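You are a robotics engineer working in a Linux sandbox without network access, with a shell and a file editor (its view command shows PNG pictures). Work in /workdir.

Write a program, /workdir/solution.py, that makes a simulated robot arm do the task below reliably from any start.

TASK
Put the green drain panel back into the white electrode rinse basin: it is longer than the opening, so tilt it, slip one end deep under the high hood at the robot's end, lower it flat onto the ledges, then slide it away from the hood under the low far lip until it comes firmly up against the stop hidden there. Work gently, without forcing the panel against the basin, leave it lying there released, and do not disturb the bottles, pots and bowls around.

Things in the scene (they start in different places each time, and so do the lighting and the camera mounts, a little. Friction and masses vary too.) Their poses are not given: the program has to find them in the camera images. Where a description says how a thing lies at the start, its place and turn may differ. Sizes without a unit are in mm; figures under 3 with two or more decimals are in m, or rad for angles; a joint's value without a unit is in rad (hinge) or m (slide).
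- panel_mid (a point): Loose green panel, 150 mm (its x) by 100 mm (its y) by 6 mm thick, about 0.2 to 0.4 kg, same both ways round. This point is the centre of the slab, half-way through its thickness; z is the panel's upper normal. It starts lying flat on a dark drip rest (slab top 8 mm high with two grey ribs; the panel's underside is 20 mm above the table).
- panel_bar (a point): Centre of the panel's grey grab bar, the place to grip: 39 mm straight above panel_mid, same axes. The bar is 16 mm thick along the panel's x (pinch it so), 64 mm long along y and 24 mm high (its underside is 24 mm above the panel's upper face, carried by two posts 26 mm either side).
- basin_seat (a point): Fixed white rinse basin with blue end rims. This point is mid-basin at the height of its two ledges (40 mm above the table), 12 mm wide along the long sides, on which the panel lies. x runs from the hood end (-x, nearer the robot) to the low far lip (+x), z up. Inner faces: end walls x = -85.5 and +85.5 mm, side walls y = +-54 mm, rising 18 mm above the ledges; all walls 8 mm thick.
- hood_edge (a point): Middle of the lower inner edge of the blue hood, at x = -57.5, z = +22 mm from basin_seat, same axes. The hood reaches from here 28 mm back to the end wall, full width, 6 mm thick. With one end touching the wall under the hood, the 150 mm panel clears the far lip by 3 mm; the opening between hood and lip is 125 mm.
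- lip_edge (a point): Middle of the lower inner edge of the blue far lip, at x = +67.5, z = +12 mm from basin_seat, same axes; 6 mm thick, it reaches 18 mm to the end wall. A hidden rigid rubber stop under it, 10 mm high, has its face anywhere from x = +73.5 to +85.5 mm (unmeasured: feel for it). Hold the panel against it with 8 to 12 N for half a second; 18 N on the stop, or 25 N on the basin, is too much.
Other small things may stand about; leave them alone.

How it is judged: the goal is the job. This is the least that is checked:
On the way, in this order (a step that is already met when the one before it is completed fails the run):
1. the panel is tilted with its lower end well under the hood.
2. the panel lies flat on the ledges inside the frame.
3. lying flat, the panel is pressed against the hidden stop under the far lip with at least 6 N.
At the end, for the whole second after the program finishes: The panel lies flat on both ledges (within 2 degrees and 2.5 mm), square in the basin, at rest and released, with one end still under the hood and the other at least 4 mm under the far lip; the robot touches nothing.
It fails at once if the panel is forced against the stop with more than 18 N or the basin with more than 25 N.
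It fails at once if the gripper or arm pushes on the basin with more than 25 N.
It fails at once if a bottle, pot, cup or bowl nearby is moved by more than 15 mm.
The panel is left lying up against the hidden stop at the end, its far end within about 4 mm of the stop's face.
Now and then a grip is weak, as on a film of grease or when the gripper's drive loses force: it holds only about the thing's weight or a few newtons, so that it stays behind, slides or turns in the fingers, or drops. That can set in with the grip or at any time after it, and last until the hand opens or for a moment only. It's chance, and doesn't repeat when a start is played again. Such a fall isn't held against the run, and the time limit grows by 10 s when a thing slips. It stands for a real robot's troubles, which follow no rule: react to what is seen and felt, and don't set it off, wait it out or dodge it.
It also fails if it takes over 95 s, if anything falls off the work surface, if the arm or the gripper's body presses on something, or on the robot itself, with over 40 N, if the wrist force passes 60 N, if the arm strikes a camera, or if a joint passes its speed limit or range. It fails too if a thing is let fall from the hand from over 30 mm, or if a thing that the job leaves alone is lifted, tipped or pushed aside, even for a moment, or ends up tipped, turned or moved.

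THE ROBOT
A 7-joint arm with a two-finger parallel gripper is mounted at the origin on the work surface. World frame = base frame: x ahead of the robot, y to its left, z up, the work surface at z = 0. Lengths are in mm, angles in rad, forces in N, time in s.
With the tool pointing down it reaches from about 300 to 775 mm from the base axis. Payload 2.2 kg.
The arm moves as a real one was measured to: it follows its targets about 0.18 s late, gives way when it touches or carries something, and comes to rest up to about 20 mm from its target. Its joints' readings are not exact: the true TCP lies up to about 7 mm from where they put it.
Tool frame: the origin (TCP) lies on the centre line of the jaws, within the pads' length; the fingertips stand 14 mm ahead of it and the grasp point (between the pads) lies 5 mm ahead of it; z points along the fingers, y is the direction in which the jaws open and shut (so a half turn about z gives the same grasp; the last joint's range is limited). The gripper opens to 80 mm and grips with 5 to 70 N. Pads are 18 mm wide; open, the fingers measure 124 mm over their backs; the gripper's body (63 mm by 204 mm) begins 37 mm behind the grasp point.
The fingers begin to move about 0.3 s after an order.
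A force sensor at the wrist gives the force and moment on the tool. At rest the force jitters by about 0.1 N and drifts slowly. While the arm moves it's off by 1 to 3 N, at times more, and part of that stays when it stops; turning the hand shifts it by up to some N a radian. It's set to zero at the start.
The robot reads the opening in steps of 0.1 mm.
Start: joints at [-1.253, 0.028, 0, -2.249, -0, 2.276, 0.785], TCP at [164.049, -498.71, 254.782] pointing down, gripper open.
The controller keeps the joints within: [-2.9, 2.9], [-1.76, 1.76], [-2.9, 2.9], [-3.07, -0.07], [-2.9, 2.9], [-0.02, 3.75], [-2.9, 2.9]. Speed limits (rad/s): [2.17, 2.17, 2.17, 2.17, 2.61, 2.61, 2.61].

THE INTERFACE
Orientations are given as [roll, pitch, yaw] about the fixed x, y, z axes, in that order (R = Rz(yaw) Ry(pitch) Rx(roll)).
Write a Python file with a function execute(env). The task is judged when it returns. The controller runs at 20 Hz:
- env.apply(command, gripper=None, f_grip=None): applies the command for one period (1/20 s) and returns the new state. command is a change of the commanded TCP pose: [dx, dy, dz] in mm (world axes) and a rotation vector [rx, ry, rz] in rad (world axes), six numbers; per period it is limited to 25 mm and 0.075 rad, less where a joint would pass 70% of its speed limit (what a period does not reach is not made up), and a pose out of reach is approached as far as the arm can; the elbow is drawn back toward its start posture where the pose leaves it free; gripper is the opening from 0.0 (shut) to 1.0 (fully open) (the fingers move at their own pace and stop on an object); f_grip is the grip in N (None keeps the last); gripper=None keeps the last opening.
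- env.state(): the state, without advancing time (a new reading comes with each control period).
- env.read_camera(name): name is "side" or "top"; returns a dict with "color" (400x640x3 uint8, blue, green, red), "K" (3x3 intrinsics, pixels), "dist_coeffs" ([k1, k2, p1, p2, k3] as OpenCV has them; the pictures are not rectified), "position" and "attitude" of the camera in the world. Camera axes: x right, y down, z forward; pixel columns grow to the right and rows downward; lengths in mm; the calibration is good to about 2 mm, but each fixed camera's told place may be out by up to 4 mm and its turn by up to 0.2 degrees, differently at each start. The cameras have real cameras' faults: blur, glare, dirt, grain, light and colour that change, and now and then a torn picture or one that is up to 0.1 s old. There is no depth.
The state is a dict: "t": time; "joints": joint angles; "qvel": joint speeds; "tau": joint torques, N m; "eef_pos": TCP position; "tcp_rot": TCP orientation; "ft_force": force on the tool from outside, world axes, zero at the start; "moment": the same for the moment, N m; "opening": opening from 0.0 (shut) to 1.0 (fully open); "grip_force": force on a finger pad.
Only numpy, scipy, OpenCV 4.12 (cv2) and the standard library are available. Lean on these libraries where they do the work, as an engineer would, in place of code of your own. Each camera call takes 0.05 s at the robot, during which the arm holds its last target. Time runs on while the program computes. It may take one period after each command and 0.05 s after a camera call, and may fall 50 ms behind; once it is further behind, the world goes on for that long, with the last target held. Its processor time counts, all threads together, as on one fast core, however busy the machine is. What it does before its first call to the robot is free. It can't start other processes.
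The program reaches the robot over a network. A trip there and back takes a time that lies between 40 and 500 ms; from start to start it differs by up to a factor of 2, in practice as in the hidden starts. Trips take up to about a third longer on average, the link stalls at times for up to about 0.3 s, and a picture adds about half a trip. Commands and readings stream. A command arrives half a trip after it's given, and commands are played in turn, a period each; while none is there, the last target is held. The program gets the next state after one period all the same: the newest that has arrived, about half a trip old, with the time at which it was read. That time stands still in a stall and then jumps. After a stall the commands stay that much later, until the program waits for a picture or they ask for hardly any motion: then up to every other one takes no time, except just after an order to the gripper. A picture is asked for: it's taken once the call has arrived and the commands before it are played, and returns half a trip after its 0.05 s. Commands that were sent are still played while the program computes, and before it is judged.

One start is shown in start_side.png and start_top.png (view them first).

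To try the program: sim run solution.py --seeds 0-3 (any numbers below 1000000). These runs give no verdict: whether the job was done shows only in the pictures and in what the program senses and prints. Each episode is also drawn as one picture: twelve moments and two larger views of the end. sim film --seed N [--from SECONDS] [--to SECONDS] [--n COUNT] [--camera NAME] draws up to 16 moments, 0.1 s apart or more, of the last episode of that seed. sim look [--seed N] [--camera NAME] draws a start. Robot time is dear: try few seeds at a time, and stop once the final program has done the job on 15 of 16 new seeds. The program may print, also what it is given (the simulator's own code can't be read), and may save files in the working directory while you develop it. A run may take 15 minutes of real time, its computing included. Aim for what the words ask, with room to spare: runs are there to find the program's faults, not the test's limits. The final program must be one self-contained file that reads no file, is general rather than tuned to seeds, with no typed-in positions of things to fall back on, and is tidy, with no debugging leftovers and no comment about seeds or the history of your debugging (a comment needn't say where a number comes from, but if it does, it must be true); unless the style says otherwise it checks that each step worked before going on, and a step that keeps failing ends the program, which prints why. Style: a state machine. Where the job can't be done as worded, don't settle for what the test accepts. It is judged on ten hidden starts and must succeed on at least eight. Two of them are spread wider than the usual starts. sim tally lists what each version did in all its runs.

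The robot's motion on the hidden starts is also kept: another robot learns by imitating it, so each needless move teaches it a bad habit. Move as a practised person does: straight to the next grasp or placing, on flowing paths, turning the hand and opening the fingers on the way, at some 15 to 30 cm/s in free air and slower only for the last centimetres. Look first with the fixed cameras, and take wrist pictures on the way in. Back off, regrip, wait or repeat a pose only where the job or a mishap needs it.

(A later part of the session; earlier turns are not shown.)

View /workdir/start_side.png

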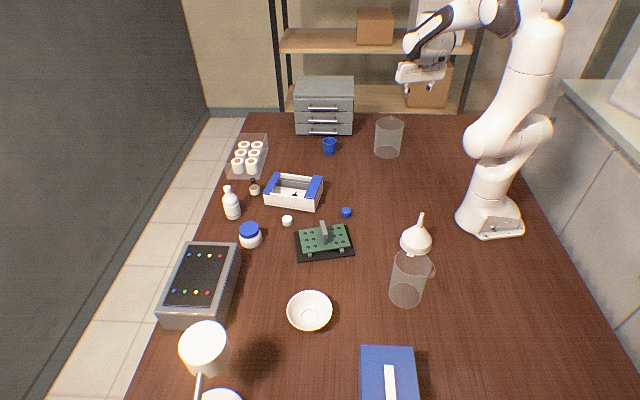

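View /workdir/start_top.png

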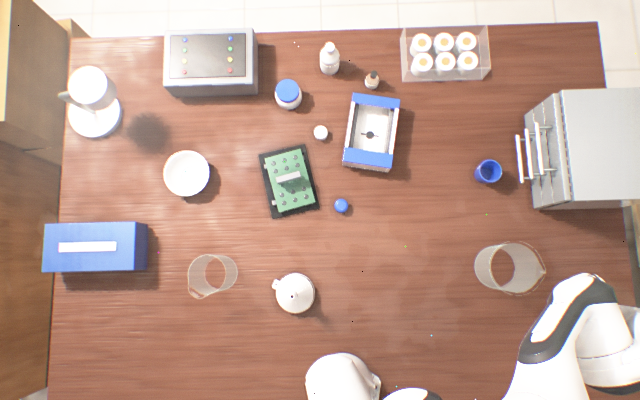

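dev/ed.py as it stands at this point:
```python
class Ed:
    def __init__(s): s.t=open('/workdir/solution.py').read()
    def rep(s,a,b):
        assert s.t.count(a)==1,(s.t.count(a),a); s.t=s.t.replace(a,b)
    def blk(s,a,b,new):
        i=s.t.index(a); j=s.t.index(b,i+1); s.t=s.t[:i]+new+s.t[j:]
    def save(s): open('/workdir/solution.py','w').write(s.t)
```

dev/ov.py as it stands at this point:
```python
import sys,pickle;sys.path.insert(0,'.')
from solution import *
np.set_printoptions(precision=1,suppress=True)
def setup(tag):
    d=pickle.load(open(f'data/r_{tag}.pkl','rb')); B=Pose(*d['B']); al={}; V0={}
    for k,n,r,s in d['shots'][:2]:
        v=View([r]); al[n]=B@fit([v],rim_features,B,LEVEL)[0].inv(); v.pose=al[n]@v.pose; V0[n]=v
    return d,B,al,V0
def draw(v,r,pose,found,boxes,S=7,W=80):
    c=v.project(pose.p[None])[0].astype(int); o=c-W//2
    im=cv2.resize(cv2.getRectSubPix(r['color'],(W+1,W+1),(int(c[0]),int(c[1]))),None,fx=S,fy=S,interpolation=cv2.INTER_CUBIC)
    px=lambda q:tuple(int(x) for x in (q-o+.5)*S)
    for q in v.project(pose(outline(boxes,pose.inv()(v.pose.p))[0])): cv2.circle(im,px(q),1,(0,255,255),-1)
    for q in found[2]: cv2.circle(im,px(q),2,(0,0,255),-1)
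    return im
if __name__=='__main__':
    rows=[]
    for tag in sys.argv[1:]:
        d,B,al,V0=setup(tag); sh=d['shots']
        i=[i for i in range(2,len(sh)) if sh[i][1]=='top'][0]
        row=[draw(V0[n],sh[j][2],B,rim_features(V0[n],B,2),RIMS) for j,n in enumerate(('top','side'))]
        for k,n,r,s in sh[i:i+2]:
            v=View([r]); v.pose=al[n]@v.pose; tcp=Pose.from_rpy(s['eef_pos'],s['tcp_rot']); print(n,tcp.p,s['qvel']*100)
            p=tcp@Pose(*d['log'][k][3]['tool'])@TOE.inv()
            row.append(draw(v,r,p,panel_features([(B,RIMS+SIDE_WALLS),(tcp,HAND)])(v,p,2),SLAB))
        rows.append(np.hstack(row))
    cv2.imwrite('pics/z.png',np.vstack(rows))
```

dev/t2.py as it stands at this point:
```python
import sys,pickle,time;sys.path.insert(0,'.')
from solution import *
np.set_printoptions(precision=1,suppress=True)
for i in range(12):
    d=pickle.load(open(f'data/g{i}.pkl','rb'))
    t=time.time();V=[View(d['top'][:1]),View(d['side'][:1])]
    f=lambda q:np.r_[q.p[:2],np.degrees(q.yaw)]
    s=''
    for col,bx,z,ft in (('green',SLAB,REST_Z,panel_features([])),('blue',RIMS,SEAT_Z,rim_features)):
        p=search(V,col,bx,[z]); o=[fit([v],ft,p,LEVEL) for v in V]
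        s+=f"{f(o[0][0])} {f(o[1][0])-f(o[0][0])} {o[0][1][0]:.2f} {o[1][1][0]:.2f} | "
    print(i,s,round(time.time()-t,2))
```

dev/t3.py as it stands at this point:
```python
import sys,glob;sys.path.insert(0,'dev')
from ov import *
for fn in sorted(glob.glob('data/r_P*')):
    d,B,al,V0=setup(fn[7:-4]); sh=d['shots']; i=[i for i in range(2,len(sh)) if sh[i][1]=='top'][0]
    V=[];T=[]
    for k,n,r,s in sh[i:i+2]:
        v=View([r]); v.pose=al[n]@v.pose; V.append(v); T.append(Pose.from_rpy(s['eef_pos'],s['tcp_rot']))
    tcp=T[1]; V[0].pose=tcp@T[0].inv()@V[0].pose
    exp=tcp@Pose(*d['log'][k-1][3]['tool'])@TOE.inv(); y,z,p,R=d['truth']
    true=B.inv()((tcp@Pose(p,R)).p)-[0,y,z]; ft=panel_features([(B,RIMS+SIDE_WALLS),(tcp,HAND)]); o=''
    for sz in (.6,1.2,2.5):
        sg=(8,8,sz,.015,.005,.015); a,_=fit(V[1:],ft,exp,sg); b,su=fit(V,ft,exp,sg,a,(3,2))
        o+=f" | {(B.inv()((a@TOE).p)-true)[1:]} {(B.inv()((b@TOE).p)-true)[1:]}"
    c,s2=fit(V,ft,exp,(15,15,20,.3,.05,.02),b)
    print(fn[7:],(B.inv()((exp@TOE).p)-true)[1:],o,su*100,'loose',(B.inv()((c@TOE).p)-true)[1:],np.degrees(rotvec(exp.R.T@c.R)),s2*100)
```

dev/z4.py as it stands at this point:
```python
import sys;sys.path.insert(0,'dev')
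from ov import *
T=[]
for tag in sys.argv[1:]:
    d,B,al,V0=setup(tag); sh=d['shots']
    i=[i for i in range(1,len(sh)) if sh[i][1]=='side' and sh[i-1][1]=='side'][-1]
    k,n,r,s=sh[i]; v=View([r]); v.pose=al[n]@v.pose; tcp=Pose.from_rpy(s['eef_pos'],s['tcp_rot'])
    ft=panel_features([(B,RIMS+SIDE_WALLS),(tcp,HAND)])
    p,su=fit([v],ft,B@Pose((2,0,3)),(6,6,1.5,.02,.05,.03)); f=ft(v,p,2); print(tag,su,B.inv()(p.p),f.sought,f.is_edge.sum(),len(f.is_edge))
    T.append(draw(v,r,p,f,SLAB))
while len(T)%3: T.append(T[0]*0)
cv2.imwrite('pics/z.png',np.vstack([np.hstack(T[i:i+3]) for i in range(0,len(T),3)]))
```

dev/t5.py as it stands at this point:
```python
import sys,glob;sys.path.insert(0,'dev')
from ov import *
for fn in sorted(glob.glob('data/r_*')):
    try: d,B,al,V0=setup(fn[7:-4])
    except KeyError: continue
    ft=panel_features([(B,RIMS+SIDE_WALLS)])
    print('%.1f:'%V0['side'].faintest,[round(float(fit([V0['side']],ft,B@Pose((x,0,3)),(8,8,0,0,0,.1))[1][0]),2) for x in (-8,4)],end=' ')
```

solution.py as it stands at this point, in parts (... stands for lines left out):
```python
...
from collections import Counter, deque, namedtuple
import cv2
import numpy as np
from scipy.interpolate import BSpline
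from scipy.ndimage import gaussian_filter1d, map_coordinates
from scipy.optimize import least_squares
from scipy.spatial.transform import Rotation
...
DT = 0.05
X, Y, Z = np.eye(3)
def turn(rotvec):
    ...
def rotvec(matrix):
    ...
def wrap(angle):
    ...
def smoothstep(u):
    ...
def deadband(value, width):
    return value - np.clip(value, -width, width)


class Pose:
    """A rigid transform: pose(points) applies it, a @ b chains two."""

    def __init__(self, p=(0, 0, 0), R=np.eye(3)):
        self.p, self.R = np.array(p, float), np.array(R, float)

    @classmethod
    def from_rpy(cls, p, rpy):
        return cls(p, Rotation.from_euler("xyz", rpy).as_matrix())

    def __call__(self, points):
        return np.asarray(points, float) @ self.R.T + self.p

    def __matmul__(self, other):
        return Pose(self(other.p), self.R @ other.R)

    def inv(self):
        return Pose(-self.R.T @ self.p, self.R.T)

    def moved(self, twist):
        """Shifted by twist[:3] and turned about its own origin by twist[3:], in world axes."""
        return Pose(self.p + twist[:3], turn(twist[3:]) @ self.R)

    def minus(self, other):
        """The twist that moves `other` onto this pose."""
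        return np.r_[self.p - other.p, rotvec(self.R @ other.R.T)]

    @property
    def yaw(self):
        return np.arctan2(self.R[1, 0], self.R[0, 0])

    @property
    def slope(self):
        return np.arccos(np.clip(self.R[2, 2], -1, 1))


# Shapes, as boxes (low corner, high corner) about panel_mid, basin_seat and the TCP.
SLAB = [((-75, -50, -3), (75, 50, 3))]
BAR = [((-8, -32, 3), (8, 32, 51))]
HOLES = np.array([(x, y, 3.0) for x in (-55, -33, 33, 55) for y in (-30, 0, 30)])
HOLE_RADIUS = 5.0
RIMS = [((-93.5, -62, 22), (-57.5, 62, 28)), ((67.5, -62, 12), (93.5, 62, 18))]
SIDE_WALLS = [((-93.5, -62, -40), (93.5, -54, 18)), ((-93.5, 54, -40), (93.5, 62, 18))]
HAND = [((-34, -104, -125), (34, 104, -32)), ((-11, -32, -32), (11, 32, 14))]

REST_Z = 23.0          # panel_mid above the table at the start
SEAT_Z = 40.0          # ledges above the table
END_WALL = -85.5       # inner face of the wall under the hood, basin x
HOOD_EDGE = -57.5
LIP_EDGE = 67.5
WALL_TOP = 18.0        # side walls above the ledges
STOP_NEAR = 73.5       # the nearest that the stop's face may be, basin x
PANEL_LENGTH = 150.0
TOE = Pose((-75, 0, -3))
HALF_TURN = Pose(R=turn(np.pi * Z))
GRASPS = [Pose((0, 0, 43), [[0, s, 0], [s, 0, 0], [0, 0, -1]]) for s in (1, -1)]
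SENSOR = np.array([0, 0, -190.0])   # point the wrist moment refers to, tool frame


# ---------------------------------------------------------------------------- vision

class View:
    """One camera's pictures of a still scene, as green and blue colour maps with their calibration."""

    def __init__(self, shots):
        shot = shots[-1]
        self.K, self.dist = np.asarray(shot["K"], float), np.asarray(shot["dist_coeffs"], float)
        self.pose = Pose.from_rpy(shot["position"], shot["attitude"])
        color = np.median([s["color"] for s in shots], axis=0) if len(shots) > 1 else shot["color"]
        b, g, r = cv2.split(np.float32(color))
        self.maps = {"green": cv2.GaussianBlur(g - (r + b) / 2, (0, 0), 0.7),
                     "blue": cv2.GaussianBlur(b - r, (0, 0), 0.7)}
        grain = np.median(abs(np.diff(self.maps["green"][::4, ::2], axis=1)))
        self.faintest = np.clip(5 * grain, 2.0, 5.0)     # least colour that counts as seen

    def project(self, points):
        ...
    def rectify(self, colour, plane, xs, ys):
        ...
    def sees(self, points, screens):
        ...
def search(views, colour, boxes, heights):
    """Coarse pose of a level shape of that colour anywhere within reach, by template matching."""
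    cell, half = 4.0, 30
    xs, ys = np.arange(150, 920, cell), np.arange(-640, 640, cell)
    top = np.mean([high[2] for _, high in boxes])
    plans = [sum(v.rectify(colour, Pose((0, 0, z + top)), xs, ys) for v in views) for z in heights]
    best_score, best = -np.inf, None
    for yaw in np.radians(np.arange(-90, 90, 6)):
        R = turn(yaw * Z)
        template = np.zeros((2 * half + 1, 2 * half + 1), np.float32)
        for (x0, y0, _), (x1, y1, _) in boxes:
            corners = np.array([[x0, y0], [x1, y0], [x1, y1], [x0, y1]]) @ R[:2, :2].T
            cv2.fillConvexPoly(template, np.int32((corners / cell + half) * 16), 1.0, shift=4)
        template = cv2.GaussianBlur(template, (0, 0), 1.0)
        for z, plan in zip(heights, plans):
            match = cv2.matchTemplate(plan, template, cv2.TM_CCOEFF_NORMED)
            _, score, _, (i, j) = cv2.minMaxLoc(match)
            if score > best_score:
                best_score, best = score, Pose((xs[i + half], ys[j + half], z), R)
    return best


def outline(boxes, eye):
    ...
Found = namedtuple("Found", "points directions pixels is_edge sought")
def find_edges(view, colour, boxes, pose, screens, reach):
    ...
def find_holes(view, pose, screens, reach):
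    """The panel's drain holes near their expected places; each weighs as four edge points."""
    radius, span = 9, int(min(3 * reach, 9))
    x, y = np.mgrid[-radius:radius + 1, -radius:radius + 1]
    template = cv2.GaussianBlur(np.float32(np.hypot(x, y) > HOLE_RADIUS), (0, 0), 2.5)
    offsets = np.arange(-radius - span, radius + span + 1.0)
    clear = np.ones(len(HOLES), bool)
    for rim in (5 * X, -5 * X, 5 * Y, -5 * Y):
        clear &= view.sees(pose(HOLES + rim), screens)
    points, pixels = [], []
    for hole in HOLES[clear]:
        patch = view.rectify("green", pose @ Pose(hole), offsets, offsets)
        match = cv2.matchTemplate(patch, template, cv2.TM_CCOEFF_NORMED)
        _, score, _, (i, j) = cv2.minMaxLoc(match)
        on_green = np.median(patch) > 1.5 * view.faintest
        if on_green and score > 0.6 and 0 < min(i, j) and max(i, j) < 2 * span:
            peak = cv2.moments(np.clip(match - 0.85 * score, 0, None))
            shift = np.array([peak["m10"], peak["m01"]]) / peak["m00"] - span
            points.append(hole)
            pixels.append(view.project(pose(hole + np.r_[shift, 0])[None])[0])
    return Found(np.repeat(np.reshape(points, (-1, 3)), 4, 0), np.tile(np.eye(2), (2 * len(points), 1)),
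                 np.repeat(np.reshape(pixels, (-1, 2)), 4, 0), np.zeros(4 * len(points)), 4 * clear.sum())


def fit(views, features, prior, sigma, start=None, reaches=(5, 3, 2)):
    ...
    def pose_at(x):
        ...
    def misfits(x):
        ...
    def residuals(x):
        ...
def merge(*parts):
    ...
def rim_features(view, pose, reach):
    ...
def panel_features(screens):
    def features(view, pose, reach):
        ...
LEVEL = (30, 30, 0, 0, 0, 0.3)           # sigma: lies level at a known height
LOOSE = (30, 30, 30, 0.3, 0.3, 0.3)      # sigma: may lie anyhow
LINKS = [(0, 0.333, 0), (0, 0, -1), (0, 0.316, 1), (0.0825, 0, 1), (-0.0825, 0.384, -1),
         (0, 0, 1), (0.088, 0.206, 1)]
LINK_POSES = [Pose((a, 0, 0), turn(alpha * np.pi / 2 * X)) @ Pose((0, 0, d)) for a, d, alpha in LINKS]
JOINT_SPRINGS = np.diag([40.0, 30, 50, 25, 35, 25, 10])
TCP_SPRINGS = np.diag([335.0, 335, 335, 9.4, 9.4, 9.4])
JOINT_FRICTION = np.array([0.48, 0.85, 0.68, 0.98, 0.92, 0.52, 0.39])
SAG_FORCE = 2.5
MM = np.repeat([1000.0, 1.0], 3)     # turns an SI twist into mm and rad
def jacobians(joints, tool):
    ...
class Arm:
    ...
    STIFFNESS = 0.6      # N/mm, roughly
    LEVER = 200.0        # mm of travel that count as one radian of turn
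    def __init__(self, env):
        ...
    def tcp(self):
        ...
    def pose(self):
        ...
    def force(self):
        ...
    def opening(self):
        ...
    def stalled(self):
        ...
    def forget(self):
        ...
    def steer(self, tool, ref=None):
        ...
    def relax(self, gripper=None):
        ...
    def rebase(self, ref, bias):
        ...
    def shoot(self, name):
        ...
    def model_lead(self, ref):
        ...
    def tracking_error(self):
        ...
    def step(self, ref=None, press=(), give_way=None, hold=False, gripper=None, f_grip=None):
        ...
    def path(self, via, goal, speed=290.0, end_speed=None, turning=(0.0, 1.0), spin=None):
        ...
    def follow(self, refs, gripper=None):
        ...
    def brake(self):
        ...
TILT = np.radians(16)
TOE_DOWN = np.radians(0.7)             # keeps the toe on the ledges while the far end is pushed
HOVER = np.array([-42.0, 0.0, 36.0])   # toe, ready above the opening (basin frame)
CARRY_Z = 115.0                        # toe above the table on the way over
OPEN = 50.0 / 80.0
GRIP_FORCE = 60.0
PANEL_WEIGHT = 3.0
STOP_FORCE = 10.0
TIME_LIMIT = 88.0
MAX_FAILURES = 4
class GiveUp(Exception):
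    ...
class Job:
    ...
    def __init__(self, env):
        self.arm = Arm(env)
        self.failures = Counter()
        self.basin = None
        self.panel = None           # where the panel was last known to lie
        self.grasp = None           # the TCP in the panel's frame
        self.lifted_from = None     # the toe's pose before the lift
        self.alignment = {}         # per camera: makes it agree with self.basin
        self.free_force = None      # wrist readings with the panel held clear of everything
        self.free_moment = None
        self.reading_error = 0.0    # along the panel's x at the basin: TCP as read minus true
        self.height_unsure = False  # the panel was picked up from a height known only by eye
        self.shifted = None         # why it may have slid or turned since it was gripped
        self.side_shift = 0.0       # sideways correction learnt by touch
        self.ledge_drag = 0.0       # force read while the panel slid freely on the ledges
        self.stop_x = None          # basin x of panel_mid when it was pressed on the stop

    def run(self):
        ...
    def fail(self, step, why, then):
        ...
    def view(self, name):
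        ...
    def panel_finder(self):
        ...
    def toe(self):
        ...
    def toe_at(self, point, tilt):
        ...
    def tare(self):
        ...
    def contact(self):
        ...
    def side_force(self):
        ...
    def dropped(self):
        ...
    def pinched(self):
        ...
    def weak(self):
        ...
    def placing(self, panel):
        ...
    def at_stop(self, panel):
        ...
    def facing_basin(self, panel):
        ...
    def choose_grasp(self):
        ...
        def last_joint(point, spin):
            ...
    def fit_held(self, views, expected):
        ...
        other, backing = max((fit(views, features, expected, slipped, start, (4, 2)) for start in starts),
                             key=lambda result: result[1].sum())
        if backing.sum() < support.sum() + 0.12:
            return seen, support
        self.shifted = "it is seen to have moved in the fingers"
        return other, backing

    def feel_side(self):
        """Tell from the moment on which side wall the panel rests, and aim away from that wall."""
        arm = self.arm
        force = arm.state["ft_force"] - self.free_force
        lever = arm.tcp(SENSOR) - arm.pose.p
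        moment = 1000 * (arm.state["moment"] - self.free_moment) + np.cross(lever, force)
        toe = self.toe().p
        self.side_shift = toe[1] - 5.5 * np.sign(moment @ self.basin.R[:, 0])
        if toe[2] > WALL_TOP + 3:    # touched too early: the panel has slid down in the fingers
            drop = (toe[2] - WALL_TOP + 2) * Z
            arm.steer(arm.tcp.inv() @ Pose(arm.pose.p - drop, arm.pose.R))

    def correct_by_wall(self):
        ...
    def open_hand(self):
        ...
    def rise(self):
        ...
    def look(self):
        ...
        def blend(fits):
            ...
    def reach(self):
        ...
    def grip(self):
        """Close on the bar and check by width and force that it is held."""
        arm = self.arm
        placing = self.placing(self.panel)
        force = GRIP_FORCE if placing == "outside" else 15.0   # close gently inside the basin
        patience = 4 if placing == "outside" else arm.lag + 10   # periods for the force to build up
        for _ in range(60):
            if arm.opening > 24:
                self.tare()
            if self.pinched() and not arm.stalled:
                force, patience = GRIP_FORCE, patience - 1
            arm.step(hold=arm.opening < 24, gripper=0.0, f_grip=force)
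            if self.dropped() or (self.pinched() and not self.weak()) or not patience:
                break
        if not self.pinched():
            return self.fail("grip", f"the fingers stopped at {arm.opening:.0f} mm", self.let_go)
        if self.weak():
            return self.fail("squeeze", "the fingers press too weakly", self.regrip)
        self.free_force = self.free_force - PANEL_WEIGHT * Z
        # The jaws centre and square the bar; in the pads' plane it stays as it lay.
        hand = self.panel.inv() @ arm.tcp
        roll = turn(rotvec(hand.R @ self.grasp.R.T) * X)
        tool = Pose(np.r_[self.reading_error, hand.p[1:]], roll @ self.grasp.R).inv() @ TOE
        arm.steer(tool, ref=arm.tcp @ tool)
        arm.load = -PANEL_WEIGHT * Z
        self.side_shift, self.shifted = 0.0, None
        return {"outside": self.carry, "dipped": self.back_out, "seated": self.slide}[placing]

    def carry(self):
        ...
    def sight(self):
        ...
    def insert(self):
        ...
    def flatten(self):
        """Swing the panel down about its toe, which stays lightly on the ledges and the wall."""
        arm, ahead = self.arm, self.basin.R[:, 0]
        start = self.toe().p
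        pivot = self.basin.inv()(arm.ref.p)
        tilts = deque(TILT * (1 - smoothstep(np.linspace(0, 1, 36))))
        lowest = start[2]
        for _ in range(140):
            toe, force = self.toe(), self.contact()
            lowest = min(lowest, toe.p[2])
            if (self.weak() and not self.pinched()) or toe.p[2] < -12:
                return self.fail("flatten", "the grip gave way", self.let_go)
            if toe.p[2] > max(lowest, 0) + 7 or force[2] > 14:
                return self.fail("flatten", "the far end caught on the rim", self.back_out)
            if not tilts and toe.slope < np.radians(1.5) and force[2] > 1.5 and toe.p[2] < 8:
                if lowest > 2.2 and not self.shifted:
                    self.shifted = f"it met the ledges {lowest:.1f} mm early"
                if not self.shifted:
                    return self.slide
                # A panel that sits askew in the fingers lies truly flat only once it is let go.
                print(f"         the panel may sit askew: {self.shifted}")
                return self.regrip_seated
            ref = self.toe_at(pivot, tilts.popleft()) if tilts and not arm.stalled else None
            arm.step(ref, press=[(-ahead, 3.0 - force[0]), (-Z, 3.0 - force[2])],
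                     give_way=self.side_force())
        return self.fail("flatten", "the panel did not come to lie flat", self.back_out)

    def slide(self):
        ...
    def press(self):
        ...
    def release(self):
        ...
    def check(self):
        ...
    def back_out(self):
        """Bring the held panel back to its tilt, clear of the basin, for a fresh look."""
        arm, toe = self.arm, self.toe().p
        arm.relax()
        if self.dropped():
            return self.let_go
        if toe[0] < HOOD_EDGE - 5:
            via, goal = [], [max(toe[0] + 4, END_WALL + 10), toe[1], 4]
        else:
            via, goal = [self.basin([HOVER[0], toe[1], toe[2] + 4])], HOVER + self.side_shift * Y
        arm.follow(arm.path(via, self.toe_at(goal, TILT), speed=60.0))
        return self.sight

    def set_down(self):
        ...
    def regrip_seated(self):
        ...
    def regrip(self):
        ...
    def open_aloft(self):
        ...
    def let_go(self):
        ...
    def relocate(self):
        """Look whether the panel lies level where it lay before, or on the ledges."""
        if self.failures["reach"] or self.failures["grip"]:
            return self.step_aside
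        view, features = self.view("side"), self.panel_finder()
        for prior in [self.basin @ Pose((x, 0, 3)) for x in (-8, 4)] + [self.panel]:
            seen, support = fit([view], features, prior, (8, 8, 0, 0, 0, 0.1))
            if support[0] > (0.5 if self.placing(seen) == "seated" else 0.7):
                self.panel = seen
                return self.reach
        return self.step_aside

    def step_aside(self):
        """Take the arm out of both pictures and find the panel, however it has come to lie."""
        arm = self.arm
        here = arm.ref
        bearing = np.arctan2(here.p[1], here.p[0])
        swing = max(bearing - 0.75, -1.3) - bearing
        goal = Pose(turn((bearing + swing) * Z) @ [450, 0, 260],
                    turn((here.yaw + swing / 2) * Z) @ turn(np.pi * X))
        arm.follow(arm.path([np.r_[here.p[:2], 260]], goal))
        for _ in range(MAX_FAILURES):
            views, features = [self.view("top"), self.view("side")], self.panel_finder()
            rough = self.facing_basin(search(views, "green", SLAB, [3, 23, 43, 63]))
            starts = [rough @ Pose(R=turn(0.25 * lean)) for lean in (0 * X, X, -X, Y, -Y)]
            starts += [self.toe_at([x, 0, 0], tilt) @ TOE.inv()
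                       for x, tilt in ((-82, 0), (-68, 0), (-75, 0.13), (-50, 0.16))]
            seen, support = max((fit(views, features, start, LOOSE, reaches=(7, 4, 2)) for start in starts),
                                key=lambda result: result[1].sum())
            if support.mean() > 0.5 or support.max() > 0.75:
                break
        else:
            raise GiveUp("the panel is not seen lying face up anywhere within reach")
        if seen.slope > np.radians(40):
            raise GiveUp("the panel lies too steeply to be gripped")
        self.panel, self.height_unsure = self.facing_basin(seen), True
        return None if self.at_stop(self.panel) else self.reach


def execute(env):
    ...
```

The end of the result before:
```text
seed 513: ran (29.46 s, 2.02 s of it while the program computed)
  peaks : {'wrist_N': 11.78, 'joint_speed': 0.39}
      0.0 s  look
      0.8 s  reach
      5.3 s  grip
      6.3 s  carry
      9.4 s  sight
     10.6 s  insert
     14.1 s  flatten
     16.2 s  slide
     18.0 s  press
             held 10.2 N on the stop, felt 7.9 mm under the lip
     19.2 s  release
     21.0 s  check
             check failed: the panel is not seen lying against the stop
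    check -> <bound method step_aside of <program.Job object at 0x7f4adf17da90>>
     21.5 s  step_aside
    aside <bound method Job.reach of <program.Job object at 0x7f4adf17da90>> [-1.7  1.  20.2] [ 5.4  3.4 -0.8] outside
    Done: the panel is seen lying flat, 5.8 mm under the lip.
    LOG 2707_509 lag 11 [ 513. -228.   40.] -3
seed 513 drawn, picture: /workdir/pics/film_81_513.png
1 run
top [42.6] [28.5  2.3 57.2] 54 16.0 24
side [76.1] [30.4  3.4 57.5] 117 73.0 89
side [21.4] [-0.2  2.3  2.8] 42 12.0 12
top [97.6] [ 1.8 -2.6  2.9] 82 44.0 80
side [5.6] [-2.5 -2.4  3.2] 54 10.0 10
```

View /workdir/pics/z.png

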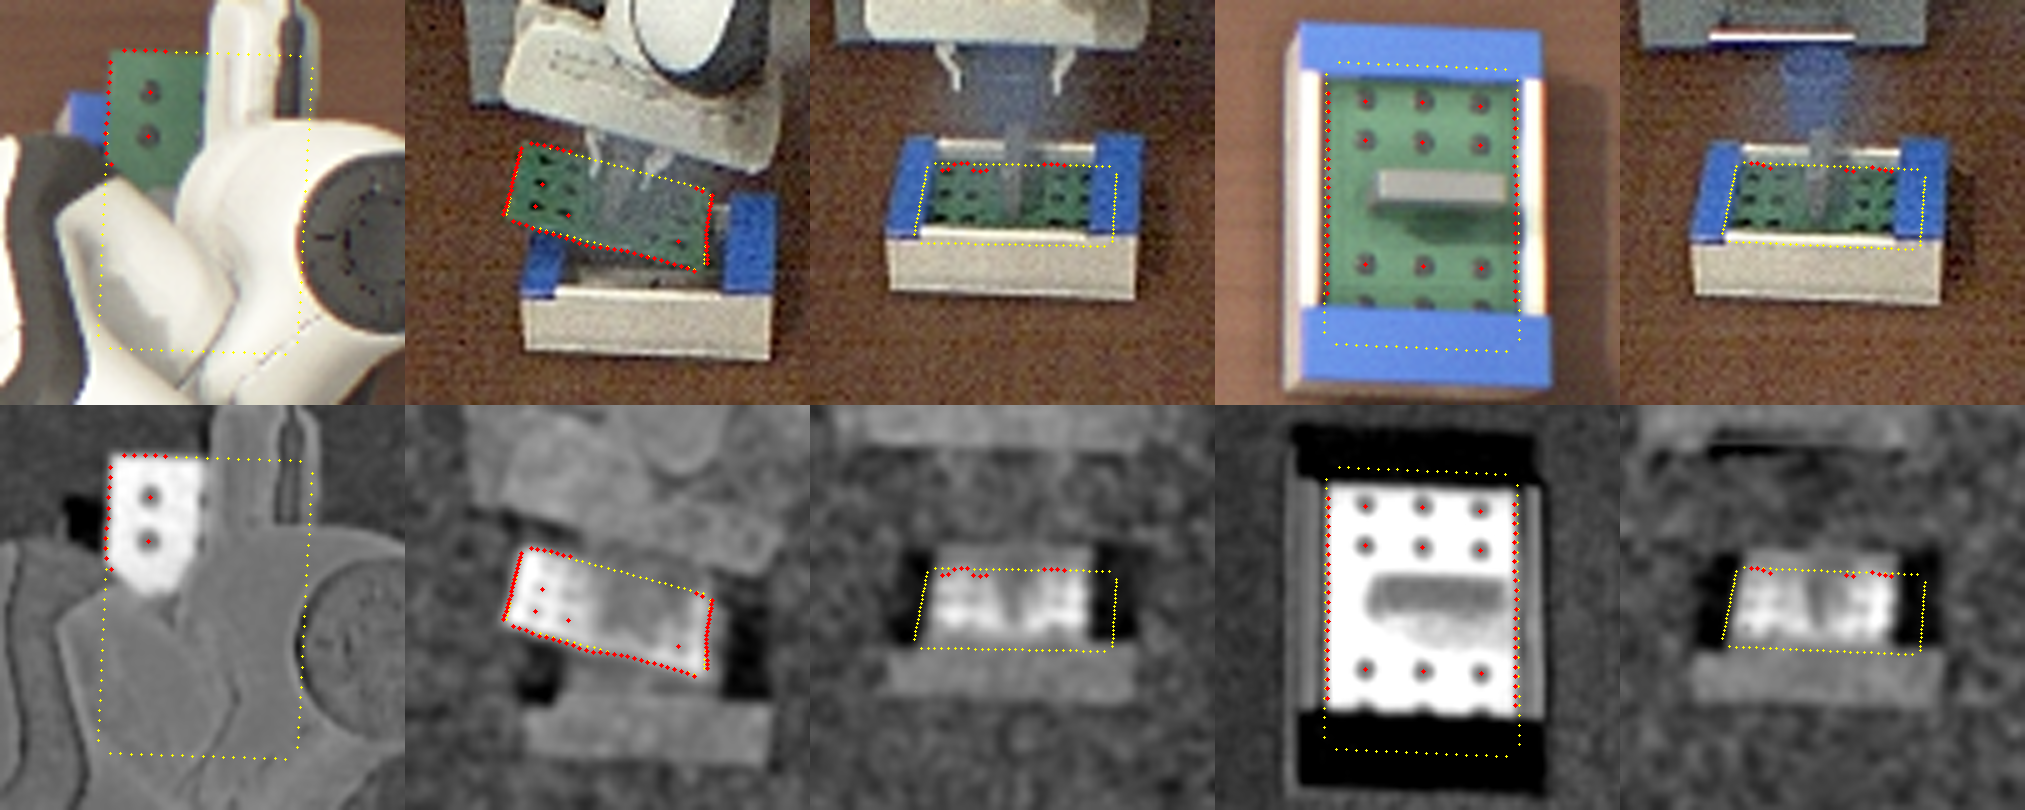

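```bash
cd /workdir; python3 - <<'E'
import sys,re;sys.path.insert(0,'dev')
from ed import Ed
e=Ed()
e.rep('''"blue": cv2.GaussianBlur(b - r, (0, 0), 0.7)}''','''"blue": cv2.GaussianBlur(b - r, (0, 0), 0.7),
                     "light": cv2.GaussianBlur(g, (0, 0), 0.7)}''')
e.rep("as green and blue colour maps with","as colour and brightness maps with")
e.blk('''        patch = view.rectify("green", pose @ Pose(hole)''','''        _, score, _, (i, j) = cv2.minMaxLoc(match)
        on_green''','''        patch, light = (view.rectify(name, pose @ Pose(hole), offsets, offsets) for name in ("green", "light"))
        match = max((cv2.matchTemplate(p, template, cv2.TM_CCOEFF_NORMED) for p in (patch, light)), key=np.max)
''')
e.rep("        self.stop_x = None ","        self.laid = False           # the panel has been felt lying flat on the ledges\n        self.stop_x = None ")
e.rep("                if lowest > 2.2 and","                self.laid = True\n                if lowest > 2.2 and")
e.rep("    def feel_side(self):",'''    def fit_lying(self, views):
        """The pose of the loose panel, wherever it lies face up, and its support in the views."""
        features = self.panel_finder()

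        def best(results):
            return max(results, key=lambda result: result[1].sum())

        seated = best(fit(views, features, self.basin @ Pose((x, 0, 3)), (8, 8, 0, 0, 0, 0.05))
                      for x in (-8, 4))
        if self.laid and seated[1].max() > 0.6:
            return seated
        leaning = [self.toe_at([x, 0, 0], np.arctan2(WALL_TOP, LIP_EDGE - x)) @ TOE.inv()
                   for x in (-76, -62, -48)]
        inside = best([seated] + [fit(views, features, prior, (10, 10, 1.5, 0.02, 0.02, 0.05))
                                  for prior in leaning])
        rough = self.facing_basin(search(views, "green", SLAB, [3, 23, 43, 63]))
        free = best(fit(views, features, rough @ Pose(R=turn(0.25 * lean)), LOOSE, reaches=(7, 4, 2))
                    for lean in (0 * X, X, -X, Y, -Y))
        toe = (self.basin.inv() @ free[0] @ TOE).p
        under_hood = END_WALL - 8 < toe[0] < HOOD_EDGE - 3 and abs(toe[1]) < 9 and toe[2] < 24
        return inside if under_hood else best([inside, free])   # under the hood it must be on the ledges

    def feel_side(self):''')
e.blk('''            views, features = [self.view("top"), self.view("side")], self.panel_finder()
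            rough''','''            if support.mean() > 0.5''','''            seen, support = self.fit_lying([self.view("top"), self.view("side")])
''')
e.rep('''        return {"outside": self.carry, "dipped"''','''        if placing == "outside" and np.all(abs(self.basin.inv()(self.panel.p)[:2]) < (95, 60)):
            return self.ease_up
        return {"outside": self.carry, "dipped"''')
e.rep('''        force = GRIP_FORCE if placing''','''        force = GRIP_FORCE if placing''')
e.rep('''        arm.follow(arm.path(via, self.toe_at(goal, TILT), speed=60.0))
        return self.sight
''','''        for ref in arm.path(via, self.toe_at(goal, TILT), speed=45.0):
            arm.step(ref)
            if self.contact()[2] < -4.5 and self.toe().slope < np.radians(6):
                return self.fail("back out", "the far end is under the lip", self.regrip_seated)
        return self.sight

    def ease_up(self):
        """Lift a panel that fell on the basin slowly at first: an end may be caught under a rim."""
        arm = self.arm
        for ref in arm.path([], Pose(arm.ref.p + 30 * Z, arm.ref.R), speed=22.0):
            arm.step(ref)
            if self.contact()[2] < -4.5:
                return self.fail("lift", "the panel is caught under a rim", self.let_go)
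        return self.carry
''')
e.rep('''        if self.failures["reach"] or self.failures["grip"]:''','''        if any(self.failures[step] for step in ("reach", "grip", "lift")):''')
e.save()
E
cat > dev/t6.py <<'E'
import sys,time;sys.path.insert(0,'dev')
from ov import *
import types
for tag,i in (('S513',5),('2704_391',5),('D0',3),('D2',7),('D1',5),('2784_285',5)):
    d,B,al,V0=setup(tag); sh=d['shots']; assert sh[i][1]=='top',(tag,[s[1] for s in sh])
    V=[]
    for k,n,r,s in sh[i:i+2]: v=View([r]); v.pose=al[n]@v.pose; V.append(v)
    j=Job.__new__(Job); j.basin=B; j.arm=types.SimpleNamespace(tcp=Pose.from_rpy(s['eef_pos'],s['tcp_rot']))
    for j.laid in (False,True):
        t=time.time(); p,su=j.fit_lying(V); l=B.inv()@p; print(tag,j.laid,l.p,np.degrees(rotvec(l.R)),su*100,j.placing(p),round(time.time()-t,1))
E
python3 dev/t6.py; python3 dev/t2.py | cut -c1-58; python3 dev/t3.py | cut -c1-56;  python3 dev/z4.py S513 2704_391 2784_285 2663_196 2732_306 2842_168 D2 D0; python3 dev/t5.py; awk 'length>112' solution.py
```

```text
S513 False [ 1.8 -2.7  3. ] [ 0.   0.  -0.2] [97.6 83.6] seated 1.2
S513 True [ 1.8 -2.7  3. ] [ 0.   0.  -0.2] [97.6 83.6] seated 0.2
2704_391 False [9.2 0.4 3. ] [0.  0.  0.1] [98.8 78.2] seated 1.0
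2704_391 True [9.2 0.4 3. ] [0.  0.  0.1] [98.8 78.2] seated 0.2
D0 False [  55.8 -209.   -33.6] [-4.7 -1.3 34.4] [ 90. 100.] outside 1.2
D0 True [  55.8 -209.   -33.6] [-4.7 -1.3 34.4] [ 90. 100.] outside 1.2
D2 False [30.6 -0.9 16. ] [ 2.1 -9.5 -0.9] [95.  99.2] dipped 1.2
D2 True [9.4 1.3 3. ] [0.  0.  0.6] [78.6 37.1] seated 0.1
D1 False [-10.   -4.2  12.9] [-0.4 -7.2  1.7] [27.7 31.6] dipped 1.1
D1 True [-10.   -4.2  12.9] [-0.4 -7.2  1.7] [27.7 31.6] dipped 1.1
2784_285 False [-1.6 -3.3  3. ] [ 0.   0.  -0.8] [97.1 96.3] seated 1.1
2784_285 True [-1.6 -3.3  3. ] [ 0.   0.  -0.8] [97.1 96.3] seated 0.2
0 [471.9 -75.5  33. ] [-5.   2.3  0.3] 1.00 1.00 | [509.4 
1 [550.9  90.8 -18.9] [ 2.6 -6.8  0. ] 1.00 1.00 | [ 473. 
2 [ 598.1 -188.3    2.2] [1.5 6.8 0.1] 1.00 1.00 | [619.8 
3 [ 629.4 -226.5   -1.1] [5.8 6.2 1.2] 1.00 1.00 | [482.9 
4 [ 419.7 -276.1  -12.7] [-1.3 -1.5 -0.1] 1.00 1.00 | [537
5 [ 574.6 -201.3   41.1] [2.5 0.9 0.1] 1.00 1.00 | [507.1 
6 [ 553.4 -262.3  -17.4] [-1.4 -5.8  0.1] 1.00 0.98 | [542
7 [ 633.  -204.6  -36.4] [ 0.9  0.8 -0.5] 1.00 1.00 | [603
8 [566.3 307.5   7.8] [ 2.9  1.6 -0.1] 1.00 0.99 | [ 532.9
9 [615.2 125.3 -14.9] [-4.5  7.8  0.3] 0.85 0.99 | [ 620.8
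10 [ 447.2 -277.    14.7] [0.5 7.5 0.5] 0.98 0.99 | [616.1
11 [ 612.7 -177.1    1.6] [ 8.5 -2.4 -0.2] 0.99 1.00 | [53
P2555_291.pkl [-1.3 -0.3]  | [-0.4 -0.3] [-0.2 -0.3] | [
P2582_374.pkl [-7.2  0.1]  | [-0.3  0.1] [-0.7 -0.1] | [
P2652_300.pkl [ 5.6 -1.1]  | [ 0.4 -1. ] [ 0.1 -1.2] | [
P2662_363.pkl [-4.8  0. ]  | [ 0.4 -0.1] [ 0.6 -0. ] | [
P2671_499.pkl [ 7.9 -1.2]  | [ 0.3 -1.1] [ 0.7 -1.2] | [
P2951_234.pkl [ 1.  -0.1]  | [ 1.9 -0.1] [ 1.  -0.4] | [
S513 [0.8] [ 2.4 -3.2  3.3] 54 9.0 45
2704_391 [0.8] [9.4 2.8 2.8] 56 12.0 44
2784_285 [0.9] [-1.4 -4.4  3.4] 54 16.0 48
2663_196 [0.7] [4.2 2.9 2.9] 55 18.0 42
2732_306 [0.6] [ 9.9 -0.9  3. ] 55 17.0 37
2842_168 [0.8] [2.2 1.3 3. ] 67 18.0 62
D2 [1.] [2.9 2.4 2.9] 48 15.0 47
D0 [0.8] [ 8.9 -1.5  3.1] 45 15.0 43
2.2: [0.0, 0.17] 2.0: [0.09, 0.09] 5.0: [0.0, 0.0] 2.0: [0.0, 0.0] 2.0: [0.0, 0.0] 2.0: [0.0, 0.0] 3.6: [0.0, 0.0] 2.0: [0.0, 0.0] 2.0: [0.0, 0.0] 5.0: [0.0, 0.0] 2.0: [0.0, 0.0] 2.0: [0.0, 0.0] 3.5: [0.0, 0.0] 2.4: [0.0, 0.0] 5.0: [0.0, 0.0] 2.0: [0.0, 0.0] 2.0: [0.0, 0.0] 2.0: [0.0, 0.0] 2.0: [0.09, 0.09] 2.0: [0.0, 0.0] 2.2: [0.0, 0.17] 2.0: [0.09, 0.09] 2.0: [0.0, 0.0] 2.0: [0.0, 0.0] 3.6: [0.0, 0.0] 2.0: [0.0, 0.0] 5.0: [0.0, 0.0]
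```

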